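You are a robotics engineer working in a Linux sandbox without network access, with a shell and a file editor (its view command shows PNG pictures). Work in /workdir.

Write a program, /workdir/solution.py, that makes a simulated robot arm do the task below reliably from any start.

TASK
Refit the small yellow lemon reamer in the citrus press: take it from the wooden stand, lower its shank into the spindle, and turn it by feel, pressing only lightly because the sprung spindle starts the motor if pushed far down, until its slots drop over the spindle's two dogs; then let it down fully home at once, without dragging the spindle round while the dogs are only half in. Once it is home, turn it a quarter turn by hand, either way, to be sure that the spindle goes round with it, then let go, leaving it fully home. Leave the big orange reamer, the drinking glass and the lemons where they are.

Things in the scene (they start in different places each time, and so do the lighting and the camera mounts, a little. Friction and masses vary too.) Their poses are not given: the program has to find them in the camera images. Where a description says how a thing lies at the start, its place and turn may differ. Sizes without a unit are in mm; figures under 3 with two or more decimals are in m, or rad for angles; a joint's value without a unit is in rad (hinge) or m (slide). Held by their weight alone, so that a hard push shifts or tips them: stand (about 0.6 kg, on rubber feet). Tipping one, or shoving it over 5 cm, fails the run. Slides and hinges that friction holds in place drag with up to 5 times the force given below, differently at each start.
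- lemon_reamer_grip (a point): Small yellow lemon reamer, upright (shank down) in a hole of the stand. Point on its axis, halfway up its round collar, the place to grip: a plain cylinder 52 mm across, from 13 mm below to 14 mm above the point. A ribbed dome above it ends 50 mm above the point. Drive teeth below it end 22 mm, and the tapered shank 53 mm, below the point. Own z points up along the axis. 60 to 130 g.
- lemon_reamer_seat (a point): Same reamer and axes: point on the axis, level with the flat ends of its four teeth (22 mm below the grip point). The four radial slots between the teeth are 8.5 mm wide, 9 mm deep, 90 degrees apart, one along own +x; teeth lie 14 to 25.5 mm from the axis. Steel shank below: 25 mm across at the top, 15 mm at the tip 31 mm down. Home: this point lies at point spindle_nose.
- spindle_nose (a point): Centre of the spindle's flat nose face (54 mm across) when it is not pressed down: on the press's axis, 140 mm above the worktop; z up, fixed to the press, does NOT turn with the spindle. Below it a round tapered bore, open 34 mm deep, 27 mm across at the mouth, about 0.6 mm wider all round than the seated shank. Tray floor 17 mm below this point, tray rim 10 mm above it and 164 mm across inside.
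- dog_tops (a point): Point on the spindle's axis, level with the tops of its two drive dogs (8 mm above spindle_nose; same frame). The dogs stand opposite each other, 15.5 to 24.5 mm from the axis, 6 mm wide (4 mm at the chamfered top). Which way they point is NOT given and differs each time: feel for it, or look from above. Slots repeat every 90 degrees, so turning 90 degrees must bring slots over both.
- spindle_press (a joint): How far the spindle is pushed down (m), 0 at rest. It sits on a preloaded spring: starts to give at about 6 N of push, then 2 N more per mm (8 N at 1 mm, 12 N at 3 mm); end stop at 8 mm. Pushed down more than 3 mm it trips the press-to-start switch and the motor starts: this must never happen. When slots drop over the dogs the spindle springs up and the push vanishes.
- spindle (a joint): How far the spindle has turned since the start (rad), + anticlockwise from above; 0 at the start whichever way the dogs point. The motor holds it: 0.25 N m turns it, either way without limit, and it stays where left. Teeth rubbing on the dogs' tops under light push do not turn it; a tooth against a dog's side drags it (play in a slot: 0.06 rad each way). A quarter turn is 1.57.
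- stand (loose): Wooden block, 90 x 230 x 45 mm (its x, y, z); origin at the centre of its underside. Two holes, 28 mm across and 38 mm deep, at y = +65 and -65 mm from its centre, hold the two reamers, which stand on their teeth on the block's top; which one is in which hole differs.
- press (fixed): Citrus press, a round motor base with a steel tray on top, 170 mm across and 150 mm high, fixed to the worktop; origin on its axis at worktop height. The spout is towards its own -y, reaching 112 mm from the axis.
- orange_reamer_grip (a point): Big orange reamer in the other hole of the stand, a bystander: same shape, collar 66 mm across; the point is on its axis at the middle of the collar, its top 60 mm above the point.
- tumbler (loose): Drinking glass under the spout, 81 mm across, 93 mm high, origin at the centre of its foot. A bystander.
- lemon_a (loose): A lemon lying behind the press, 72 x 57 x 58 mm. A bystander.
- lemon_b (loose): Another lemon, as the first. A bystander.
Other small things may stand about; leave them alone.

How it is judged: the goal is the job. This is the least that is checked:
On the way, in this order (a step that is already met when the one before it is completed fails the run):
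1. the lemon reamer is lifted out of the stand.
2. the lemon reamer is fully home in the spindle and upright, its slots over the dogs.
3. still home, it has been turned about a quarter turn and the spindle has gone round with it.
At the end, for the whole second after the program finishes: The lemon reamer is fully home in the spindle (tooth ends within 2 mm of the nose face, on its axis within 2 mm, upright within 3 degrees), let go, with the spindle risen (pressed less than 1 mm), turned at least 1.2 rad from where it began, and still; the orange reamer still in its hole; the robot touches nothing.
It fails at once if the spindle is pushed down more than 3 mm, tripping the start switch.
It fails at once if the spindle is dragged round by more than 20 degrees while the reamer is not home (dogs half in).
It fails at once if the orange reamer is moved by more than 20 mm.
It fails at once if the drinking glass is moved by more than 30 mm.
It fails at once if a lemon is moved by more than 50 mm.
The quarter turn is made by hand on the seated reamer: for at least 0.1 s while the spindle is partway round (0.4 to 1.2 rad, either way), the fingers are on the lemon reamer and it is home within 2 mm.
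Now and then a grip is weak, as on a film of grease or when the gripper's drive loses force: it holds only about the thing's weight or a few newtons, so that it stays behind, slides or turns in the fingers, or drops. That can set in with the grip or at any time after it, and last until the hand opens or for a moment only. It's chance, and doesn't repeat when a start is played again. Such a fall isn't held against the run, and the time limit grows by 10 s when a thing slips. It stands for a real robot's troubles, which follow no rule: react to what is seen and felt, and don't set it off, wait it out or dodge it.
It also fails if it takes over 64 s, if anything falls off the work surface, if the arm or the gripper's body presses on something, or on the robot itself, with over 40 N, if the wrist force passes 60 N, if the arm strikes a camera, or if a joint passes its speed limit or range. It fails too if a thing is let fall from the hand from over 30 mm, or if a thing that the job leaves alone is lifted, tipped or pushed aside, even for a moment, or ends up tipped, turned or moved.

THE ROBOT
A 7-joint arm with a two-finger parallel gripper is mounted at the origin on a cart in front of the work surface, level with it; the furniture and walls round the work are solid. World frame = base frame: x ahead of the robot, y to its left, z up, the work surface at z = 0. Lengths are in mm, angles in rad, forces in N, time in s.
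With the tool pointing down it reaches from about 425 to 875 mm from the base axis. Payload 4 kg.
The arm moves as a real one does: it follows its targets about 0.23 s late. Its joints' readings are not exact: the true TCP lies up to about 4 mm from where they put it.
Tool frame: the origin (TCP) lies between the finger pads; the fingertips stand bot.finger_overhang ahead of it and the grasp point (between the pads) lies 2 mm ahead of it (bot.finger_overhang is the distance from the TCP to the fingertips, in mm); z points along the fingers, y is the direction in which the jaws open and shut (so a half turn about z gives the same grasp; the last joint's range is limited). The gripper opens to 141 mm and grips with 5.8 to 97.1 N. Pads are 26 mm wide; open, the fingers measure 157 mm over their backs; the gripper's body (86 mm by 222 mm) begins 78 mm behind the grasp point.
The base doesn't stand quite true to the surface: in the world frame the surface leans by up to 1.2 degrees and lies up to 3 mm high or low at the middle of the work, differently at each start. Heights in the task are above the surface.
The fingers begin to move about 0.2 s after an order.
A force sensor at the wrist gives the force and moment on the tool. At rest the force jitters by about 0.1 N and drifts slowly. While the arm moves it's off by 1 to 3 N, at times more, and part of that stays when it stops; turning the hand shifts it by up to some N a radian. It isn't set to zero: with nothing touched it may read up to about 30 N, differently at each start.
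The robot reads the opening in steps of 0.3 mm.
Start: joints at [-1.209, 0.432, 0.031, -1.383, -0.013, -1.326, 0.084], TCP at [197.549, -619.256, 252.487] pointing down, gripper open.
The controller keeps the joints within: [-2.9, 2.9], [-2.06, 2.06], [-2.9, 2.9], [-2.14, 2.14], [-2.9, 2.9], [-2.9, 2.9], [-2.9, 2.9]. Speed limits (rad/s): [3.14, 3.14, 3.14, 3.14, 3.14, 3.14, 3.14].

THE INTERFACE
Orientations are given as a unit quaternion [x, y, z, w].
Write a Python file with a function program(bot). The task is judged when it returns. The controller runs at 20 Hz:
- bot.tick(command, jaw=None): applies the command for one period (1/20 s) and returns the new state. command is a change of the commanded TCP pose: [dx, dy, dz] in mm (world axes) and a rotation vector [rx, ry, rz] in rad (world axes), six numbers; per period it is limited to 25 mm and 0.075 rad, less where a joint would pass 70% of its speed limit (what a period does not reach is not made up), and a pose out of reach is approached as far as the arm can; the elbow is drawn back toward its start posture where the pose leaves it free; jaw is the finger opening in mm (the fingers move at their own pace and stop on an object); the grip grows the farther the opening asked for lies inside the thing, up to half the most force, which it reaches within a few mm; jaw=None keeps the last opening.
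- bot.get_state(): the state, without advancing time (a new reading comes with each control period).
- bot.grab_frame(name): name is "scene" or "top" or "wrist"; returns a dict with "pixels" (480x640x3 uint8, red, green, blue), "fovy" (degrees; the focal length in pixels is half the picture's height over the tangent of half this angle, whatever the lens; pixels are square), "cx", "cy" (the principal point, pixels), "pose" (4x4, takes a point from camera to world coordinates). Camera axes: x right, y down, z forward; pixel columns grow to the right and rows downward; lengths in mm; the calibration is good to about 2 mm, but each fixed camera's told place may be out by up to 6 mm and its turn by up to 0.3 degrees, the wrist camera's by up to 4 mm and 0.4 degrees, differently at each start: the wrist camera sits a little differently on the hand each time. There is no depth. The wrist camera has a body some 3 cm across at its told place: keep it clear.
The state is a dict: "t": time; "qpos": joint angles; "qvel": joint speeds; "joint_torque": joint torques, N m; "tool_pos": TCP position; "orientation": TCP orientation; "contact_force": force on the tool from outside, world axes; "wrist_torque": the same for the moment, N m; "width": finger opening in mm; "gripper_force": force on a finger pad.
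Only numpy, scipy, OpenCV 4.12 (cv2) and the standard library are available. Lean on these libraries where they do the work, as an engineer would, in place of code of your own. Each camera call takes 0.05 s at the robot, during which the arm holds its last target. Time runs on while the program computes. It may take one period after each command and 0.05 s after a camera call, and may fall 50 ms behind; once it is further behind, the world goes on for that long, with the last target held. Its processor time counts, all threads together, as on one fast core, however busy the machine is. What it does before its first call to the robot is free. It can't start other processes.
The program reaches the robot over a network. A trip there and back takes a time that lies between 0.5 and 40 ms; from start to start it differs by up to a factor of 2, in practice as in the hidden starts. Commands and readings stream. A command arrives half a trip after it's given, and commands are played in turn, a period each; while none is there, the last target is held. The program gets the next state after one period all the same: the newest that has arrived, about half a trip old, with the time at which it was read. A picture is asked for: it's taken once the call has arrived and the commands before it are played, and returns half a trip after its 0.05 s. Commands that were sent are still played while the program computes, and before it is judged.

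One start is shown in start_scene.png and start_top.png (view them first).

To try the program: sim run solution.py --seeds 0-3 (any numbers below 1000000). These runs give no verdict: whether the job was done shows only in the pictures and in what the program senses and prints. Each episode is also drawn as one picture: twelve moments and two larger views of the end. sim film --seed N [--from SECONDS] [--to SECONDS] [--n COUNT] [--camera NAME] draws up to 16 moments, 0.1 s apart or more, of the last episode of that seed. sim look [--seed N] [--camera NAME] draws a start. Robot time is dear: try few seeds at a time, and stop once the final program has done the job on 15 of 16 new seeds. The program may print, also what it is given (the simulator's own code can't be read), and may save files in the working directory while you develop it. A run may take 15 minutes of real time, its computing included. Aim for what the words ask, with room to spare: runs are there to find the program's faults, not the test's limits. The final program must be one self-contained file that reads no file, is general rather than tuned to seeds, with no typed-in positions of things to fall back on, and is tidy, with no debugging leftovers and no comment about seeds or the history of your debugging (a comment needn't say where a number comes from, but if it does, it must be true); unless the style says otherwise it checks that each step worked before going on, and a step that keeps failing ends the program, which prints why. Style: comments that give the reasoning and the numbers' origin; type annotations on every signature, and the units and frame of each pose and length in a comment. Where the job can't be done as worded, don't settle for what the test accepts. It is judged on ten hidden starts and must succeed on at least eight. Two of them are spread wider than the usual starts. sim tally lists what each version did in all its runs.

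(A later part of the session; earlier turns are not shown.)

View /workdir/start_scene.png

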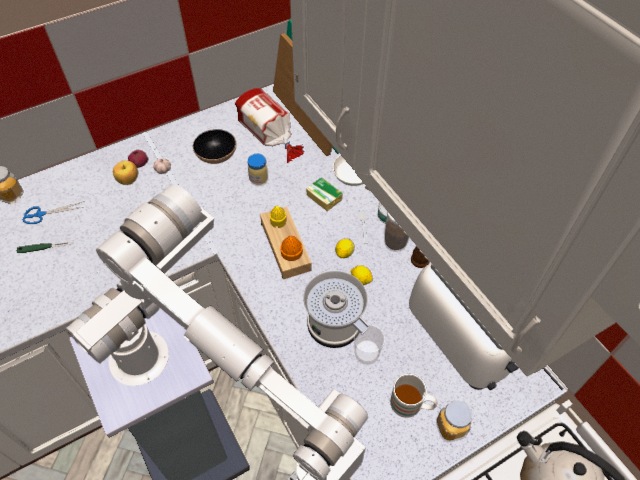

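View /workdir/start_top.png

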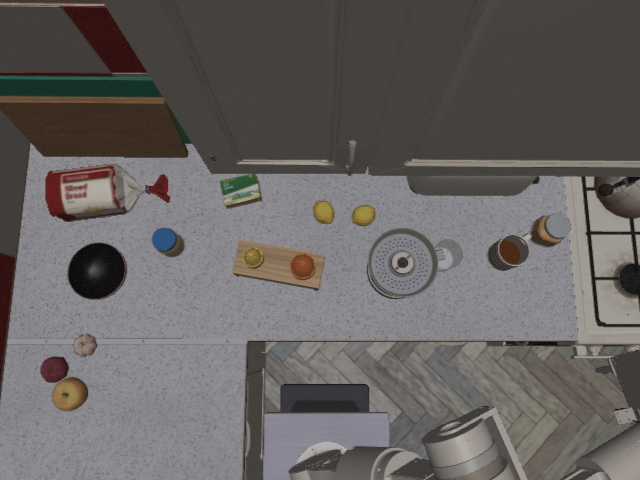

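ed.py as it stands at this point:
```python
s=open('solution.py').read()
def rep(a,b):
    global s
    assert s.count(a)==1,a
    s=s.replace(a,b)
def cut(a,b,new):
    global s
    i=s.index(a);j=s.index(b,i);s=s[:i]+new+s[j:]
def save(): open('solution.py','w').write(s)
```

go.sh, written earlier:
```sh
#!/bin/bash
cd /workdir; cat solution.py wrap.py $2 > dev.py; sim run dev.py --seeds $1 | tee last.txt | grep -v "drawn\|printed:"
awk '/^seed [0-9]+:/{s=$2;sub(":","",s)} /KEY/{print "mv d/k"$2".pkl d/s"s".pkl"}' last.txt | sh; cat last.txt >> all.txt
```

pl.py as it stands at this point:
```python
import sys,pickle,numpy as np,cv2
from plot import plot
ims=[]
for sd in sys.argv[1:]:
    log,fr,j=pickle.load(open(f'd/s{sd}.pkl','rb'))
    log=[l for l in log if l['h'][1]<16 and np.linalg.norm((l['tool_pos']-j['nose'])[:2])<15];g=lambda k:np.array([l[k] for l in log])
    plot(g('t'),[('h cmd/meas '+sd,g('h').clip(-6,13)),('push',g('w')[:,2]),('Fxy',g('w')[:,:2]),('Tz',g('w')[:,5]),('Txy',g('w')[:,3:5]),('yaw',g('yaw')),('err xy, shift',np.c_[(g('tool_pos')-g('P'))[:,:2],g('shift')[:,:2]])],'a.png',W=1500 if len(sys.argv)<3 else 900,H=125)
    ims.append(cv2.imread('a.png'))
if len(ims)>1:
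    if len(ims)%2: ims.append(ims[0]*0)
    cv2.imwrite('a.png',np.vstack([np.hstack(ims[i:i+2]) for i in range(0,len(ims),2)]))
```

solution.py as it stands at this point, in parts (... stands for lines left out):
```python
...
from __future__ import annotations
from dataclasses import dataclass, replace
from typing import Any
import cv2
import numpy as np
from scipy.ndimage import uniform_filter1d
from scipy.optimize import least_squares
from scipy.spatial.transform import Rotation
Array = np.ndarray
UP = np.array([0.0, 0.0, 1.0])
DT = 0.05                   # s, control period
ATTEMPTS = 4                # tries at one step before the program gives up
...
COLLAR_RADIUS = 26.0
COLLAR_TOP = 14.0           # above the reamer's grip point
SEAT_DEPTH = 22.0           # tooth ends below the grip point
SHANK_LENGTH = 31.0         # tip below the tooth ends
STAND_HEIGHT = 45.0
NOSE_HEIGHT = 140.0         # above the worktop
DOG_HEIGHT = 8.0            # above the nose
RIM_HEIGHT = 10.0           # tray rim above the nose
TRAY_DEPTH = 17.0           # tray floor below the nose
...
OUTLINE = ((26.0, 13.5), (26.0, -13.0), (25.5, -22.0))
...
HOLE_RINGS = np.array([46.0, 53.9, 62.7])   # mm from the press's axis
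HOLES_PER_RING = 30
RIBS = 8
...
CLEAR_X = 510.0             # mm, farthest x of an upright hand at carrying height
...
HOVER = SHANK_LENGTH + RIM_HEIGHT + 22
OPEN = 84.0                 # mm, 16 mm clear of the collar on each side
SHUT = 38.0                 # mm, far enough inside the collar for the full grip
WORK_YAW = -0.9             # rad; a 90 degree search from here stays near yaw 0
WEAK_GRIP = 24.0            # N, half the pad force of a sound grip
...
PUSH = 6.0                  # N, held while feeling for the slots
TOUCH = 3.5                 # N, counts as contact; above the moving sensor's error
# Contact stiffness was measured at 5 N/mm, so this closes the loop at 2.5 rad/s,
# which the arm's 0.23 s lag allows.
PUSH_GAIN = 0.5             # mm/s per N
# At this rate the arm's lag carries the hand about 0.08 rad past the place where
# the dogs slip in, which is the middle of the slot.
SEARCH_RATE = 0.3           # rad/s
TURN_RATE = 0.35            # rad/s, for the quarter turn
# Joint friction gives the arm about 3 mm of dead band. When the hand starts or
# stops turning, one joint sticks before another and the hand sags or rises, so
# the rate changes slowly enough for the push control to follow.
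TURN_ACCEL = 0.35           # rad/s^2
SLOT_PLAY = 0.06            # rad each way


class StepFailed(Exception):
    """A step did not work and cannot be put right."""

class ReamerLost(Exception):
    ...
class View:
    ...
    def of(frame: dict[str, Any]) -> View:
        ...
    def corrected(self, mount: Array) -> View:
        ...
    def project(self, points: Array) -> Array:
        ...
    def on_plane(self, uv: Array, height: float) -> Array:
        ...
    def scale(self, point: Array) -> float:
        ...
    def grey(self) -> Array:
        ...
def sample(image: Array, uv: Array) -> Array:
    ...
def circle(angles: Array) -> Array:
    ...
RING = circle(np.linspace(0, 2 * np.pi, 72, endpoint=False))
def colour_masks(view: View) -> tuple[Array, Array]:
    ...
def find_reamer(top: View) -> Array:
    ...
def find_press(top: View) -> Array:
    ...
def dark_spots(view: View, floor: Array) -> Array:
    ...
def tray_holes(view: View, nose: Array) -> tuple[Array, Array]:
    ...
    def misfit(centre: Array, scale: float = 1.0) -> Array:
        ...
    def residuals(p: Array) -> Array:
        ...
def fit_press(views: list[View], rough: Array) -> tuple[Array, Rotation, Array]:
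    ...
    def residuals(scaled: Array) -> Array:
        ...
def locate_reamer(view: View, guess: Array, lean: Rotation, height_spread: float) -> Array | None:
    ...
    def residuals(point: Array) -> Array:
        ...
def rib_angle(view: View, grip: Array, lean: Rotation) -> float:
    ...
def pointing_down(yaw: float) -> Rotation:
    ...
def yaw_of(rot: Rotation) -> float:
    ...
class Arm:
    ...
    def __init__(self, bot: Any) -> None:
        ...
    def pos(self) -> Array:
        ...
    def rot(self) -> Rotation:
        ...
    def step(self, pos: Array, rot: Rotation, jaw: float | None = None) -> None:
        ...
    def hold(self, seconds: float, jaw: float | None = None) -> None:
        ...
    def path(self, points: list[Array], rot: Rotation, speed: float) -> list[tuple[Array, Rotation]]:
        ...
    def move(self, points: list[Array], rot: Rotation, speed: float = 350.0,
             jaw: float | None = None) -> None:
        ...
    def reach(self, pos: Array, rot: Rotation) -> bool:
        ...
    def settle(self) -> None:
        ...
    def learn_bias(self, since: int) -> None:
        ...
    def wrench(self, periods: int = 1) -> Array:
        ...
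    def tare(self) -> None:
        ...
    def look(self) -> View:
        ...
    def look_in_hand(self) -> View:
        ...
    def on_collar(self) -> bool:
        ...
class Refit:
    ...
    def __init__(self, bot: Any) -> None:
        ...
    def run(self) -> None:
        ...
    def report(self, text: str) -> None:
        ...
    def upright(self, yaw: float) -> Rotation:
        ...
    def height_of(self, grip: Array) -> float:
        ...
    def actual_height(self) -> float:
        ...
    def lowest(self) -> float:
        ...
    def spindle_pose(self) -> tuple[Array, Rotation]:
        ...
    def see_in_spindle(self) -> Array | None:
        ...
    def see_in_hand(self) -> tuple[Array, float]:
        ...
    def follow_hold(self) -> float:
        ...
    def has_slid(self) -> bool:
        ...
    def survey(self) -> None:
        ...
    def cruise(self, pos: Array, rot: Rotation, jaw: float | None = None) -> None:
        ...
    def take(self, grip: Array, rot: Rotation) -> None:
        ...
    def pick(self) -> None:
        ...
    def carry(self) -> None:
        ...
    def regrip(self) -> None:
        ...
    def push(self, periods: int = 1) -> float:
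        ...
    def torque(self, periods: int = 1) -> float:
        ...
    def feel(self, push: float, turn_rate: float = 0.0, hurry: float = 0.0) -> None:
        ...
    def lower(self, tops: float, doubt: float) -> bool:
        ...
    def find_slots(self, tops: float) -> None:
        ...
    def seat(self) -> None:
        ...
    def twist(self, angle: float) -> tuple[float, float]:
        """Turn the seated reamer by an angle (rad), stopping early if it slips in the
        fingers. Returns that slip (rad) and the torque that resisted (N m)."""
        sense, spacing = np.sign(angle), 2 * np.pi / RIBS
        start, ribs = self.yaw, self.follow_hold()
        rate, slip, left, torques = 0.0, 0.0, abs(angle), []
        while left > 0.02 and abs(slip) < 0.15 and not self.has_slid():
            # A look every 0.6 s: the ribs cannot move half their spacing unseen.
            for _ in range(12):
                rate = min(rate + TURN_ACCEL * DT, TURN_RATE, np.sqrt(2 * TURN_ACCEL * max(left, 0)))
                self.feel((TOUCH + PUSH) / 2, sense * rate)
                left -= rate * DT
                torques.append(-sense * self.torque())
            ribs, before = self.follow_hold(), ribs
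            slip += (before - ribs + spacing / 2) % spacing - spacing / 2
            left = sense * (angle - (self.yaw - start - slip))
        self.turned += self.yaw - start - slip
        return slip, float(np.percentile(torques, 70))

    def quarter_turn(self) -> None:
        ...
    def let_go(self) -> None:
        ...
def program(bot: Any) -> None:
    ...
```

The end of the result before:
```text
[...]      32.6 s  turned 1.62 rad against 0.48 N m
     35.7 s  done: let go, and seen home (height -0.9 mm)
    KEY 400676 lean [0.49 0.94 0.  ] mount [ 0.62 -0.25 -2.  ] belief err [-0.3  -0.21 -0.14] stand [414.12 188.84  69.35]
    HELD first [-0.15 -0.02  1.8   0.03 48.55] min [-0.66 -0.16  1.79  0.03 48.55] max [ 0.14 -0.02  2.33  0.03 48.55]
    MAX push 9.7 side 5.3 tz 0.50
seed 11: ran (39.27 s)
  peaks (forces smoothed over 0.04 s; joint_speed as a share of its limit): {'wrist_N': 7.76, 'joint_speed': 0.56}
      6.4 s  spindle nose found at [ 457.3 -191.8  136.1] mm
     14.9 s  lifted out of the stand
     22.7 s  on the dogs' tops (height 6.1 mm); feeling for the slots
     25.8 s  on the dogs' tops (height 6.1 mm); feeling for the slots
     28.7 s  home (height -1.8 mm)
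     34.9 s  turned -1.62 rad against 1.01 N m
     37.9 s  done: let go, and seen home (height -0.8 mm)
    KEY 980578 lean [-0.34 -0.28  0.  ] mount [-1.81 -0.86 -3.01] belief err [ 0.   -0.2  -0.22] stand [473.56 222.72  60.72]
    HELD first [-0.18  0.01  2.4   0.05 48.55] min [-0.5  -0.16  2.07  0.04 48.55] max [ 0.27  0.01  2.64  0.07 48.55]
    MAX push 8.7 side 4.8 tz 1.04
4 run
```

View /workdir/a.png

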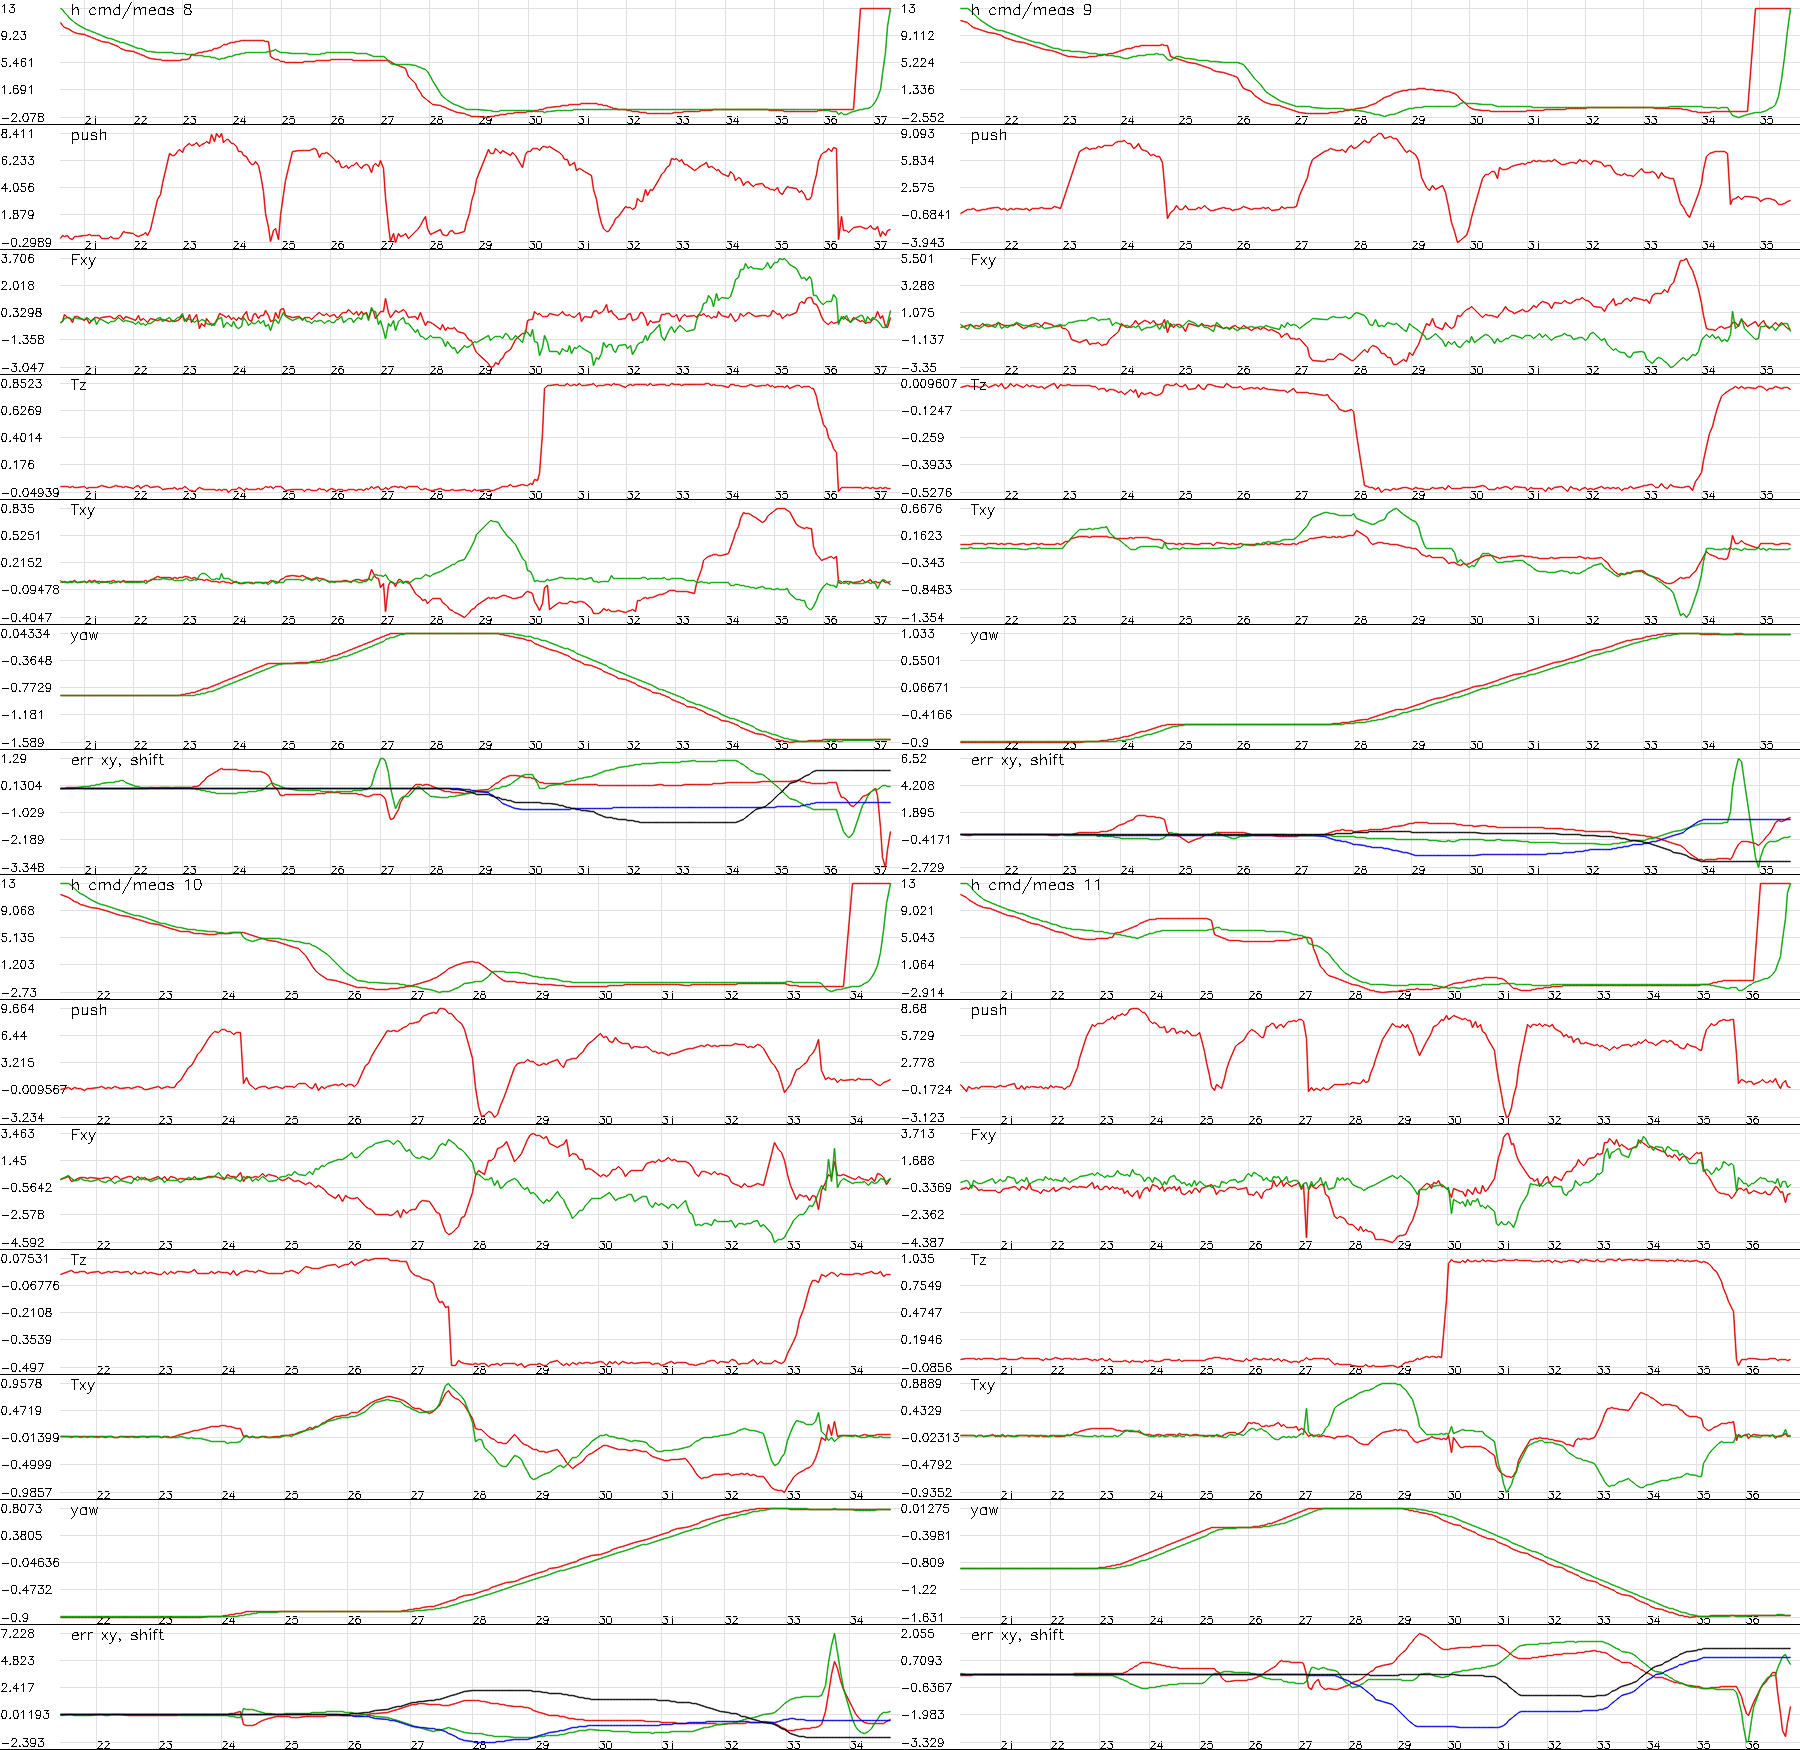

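```bash
cd /workdir; python3 - <<'E'
from ed import *
rep('''        start, ribs = self.yaw, self.follow_hold()
        rate, slip, left, torques = 0.0, 0.0, abs(angle), []
''','''        start, ribs, home = self.yaw, self.follow_hold(), self.actual_height()
        rate, slip, left, torques = 0.0, 0.0, abs(angle), []
        self.height += DEAD_BAND / 2    # frees the joints from the way down, so the hand sags less
''')
rep('''                self.feel((TOUCH + PUSH) / 2, sense * rate)
''','''                if self.push() < PUSH / 3:
                    self.height = min(self.height, home)    # never lift it off the nose
                self.feel((TOUCH + PUSH) / 2, sense * rate)
''')
rep('''# Joint friction gives the arm about 3 mm of dead band. When the hand starts or
# stops turning, one joint sticks before another and the hand sags or rises, so
# the rate changes slowly enough for the push control to follow.
''','''# When the hand starts or stops turning, friction holds one joint longer than
# another and the hand sags or rises, so the rate changes slowly enough for the
# push control to follow.
DEAD_BAND = 3.0             # mm, measured: target travel lost to friction on reversing
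''')
save()
E
cat > inj_slack.py <<'E'

def _inject(s,jaw):
    j=s.job; st=s.__dict__.setdefault('inj',dict(on=False,n=0))
    if jaw==OPEN: st['on']=False
    elif not st['on'] and jaw is None and s.s['gripper_force']>40:
        if (st['n']==0 and j.height<12) or (st['n']==1 and abs(s.log[-1]['w'][5])>.22 and j.height<3 and abs(s.log[-30]['w'][5])>.22):
            st['on']=True; st['n']+=1; print('INJECT slack',s.s['t'])
    return 51.3 if st['on'] else jaw
E
cat > inj_drop.py <<'E'

def _inject(s,jaw):
    j=s.job; st=s.__dict__.setdefault('inj',dict(t=None))
    if st['t'] is None and s.s['gripper_force']>40:
        u=(s.frames[0][2]['pose'][0,3]*1e4%1e6)/1e6
        if s.s['tool_pos'][1]<j.in_stand[1]-8+u*(j.nose[1]-j.in_stand[1]+12): st['t']=s.s['t']; print('INJECT drop',u,s.s['t'],s.s['tool_pos'])
    if st['t'] is not None and s.s['t']-st['t']<.5: return 58 if s.s['t']-st['t']<.35 else SHUT
    return jaw
E
./go.sh 1-2 inj_slack.py; python3 pl.py 1 2; cat inj_drop.py > i2.py; cat >> i2.py <<'E'
_p1=_prog
def _prog(b):
    _p1(b); b.job.arm.move([np.array([300,-450,250.])],pointing_down(-.9)); b.grab_frame('top'); b.grab_frame('scene')
E
./go.sh 6-13 i2.py | grep -v "HELD\|peaks\|KEY"; python3 -c "
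import pickle,cv2,numpy as np
o=[]
for sd in range(6,14):
  log,fr,j=pickle.load(open(f'd/s{sd}.pkl','rb'));o.append(cv2.resize(fr[-2][2]['pixels'][160:380,130:530,::-1],None,fx=2,fy=2,interpolation=cv2.INTER_CUBIC))
cv2.imwrite('b.png',np.vstack([np.hstack(o[i:i+2]) for i in range(0,8,2)]))"
```

View /workdir/a.png

View /workdir/b.png

```text
seed 1: ran (38.94 s)
  peaks (forces smoothed over 0.04 s; joint_speed as a share of its limit): {'wrist_N': 7.16, 'joint_speed': 0.53}
      6.0 s  spindle nose found at [ 441.9 -166.5  139.7] mm
     14.1 s  lifted out of the stand
    INJECT slack 19.4917
     21.8 s  on the dogs' tops (height 6.5 mm); feeling for the slots
     24.4 s  on the dogs' tops (height 6.5 mm); feeling for the slots
     28.4 s  home (height -1.5 mm)
     34.6 s  turned -1.62 rad against 0.92 N m
     37.6 s  done: let go, and seen home (height -0.4 mm)
    KEY 545758 lean [-0.01  1.11  0.  ] mount [ 1.03  0.12 -0.2 ] belief err [-0.39 -0.31 -0.27] stand [429.75 177.83  66.83]
    HELD first [ 0.23 -0.2   0.54 -0.1  48.55] min [-1.26 -0.3  -0.13 -0.1  16.19] max [ 0.37 -0.19  0.83 -0.05 48.55]
    MAX push 8.8 side 3.5 tz 0.94
seed 2: ran (35.64 s)
  peaks (forces smoothed over 0.04 s; joint_speed as a share of its limit): {'wrist_N': 8.13, 'joint_speed': 0.48}
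      6.6 s  spindle nose found at [ 521.8 -259.3  135.2] mm
     14.0 s  lifted out of the stand
    INJECT slack 19.525
     21.7 s  on the dogs' tops (height 6.7 mm); feeling for the slots
     25.0 s  home (height -1.1 mm)
     31.2 s  turned 1.62 rad against 0.76 N m
     34.3 s  done: let go, and seen home (height -0.1 mm)
    KEY 126318 lean [ 0.87 -0.01  0.  ] mount [-1.47 -0.58 -3.58] belief err [-0.05 -0.09  0.02] stand [499.86  36.37  66.68]
    HELD first [ 0.24  0.42  0.8  -0.25 48.55] min [-0.13  0.21  0.49 -0.27 16.4 ] max [ 0.45  0.43  1.15 -0.25 48.55]
    MAX push 9.4 side 6.7 tz 0.79
2 run
seed 6: ran (26.65 s)
      6.9 s  spindle nose found at [ 517.9 -201.9  141.2] mm
     14.3 s  lifted out of the stand
    INJECT drop 0.34885233064832677 15.5917 [511.94  32.39 228.87]
     17.3 s  the reamer is not in the fingers; looking for it
    Stopped: the reamer is not seen upright in the stand or the spindle
seed 7: ran (26.91 s)
      6.2 s  spindle nose found at [ 499.  -154.6  137.6] mm
     14.5 s  lifted out of the stand
    INJECT drop 0.1903757853926355 15.625 [467.58 103.53 219.52]
     17.7 s  the reamer is not in the fingers; looking for it
    Stopped: the reamer is not seen upright in the stand or the spindle
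seed 8: ran (27.17 s)
      6.2 s  spindle nose found at [455.4 -53.2 139. ] mm
     14.7 s  lifted out of the stand
    INJECT drop 0.16773065595060402 15.8917 [429.39 200.39 221.61]
     17.9 s  the reamer is not in the fingers; looking for it
    Stopped: the reamer is not seen upright in the stand or the spindle
seed 9: ran (28.48 s)
      8.1 s  spindle nose found at [533.1 -62.8 139. ] mm
     15.7 s  lifted out of the stand
    INJECT drop 0.22661273777604896 16.9583 [460.57 223.47 225.41]
     18.9 s  the reamer is not in the fingers; looking for it
    Stopped: the reamer is not seen upright in the stand or the spindle
seed 10: ran (28.37 s)
      6.7 s  spindle nose found at [ 487.8 -259.5  137.3] mm
     15.2 s  lifted out of the stand
    INJECT drop 0.40067650147369877 16.7083 [447.92  -9.56 225.03]
     19.1 s  the reamer is not in the fingers; looking for it
    Stopped: the reamer is not seen upright in the stand or the spindle
seed 11: ran (27.39 s)
      6.4 s  spindle nose found at [ 457.3 -191.8  136.1] mm
     14.9 s  lifted out of the stand
    INJECT drop 0.9805785160961529 17.0917 [ 458.68 -180.39  226.28]
     17.8 s  the reamer is not in the fingers; looking for it
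    Stopped: the reamer is not seen upright in the stand or the spindle
seed 12: ran (42.08 s)
      7.5 s  spindle nose found at [ 497.  -104.2  140.6] mm
     14.9 s  lifted out of the stand
    INJECT drop 0.9438600859747264 16.8417 [495.88 -86.49 230.15]
     18.2 s  the reamer is not in the fingers; looking for it
     18.9 s  taking a fresh hold of the reamer in the spindle
     22.7 s  on the dogs' tops (height 6.9 mm); feeling for the slots
     27.2 s  on the dogs' tops (height 5.5 mm); feeling for the slots
     28.5 s  home (height 0.2 mm)
     34.8 s  turned -1.62 rad against 0.35 N m
     37.9 s  done: let go, and seen home (height -0.9 mm)
    MAX push 7.6 side 5.7 tz 0.38
seed 13: ran (31.48 s)
      6.2 s  spindle nose found at [452.9 -85.9 139.9] mm
     16.2 s  the grip is weak, so the reamer was put back; looking for it
     20.1 s  lifted out of the stand
    INJECT drop 0.4906603971928437 21.35 [449.38  14.57 224.45]
     22.9 s  the reamer is not in the fingers; looking for it
    Stopped: the reamer is not seen upright in the stand or the spindle
8 run
```

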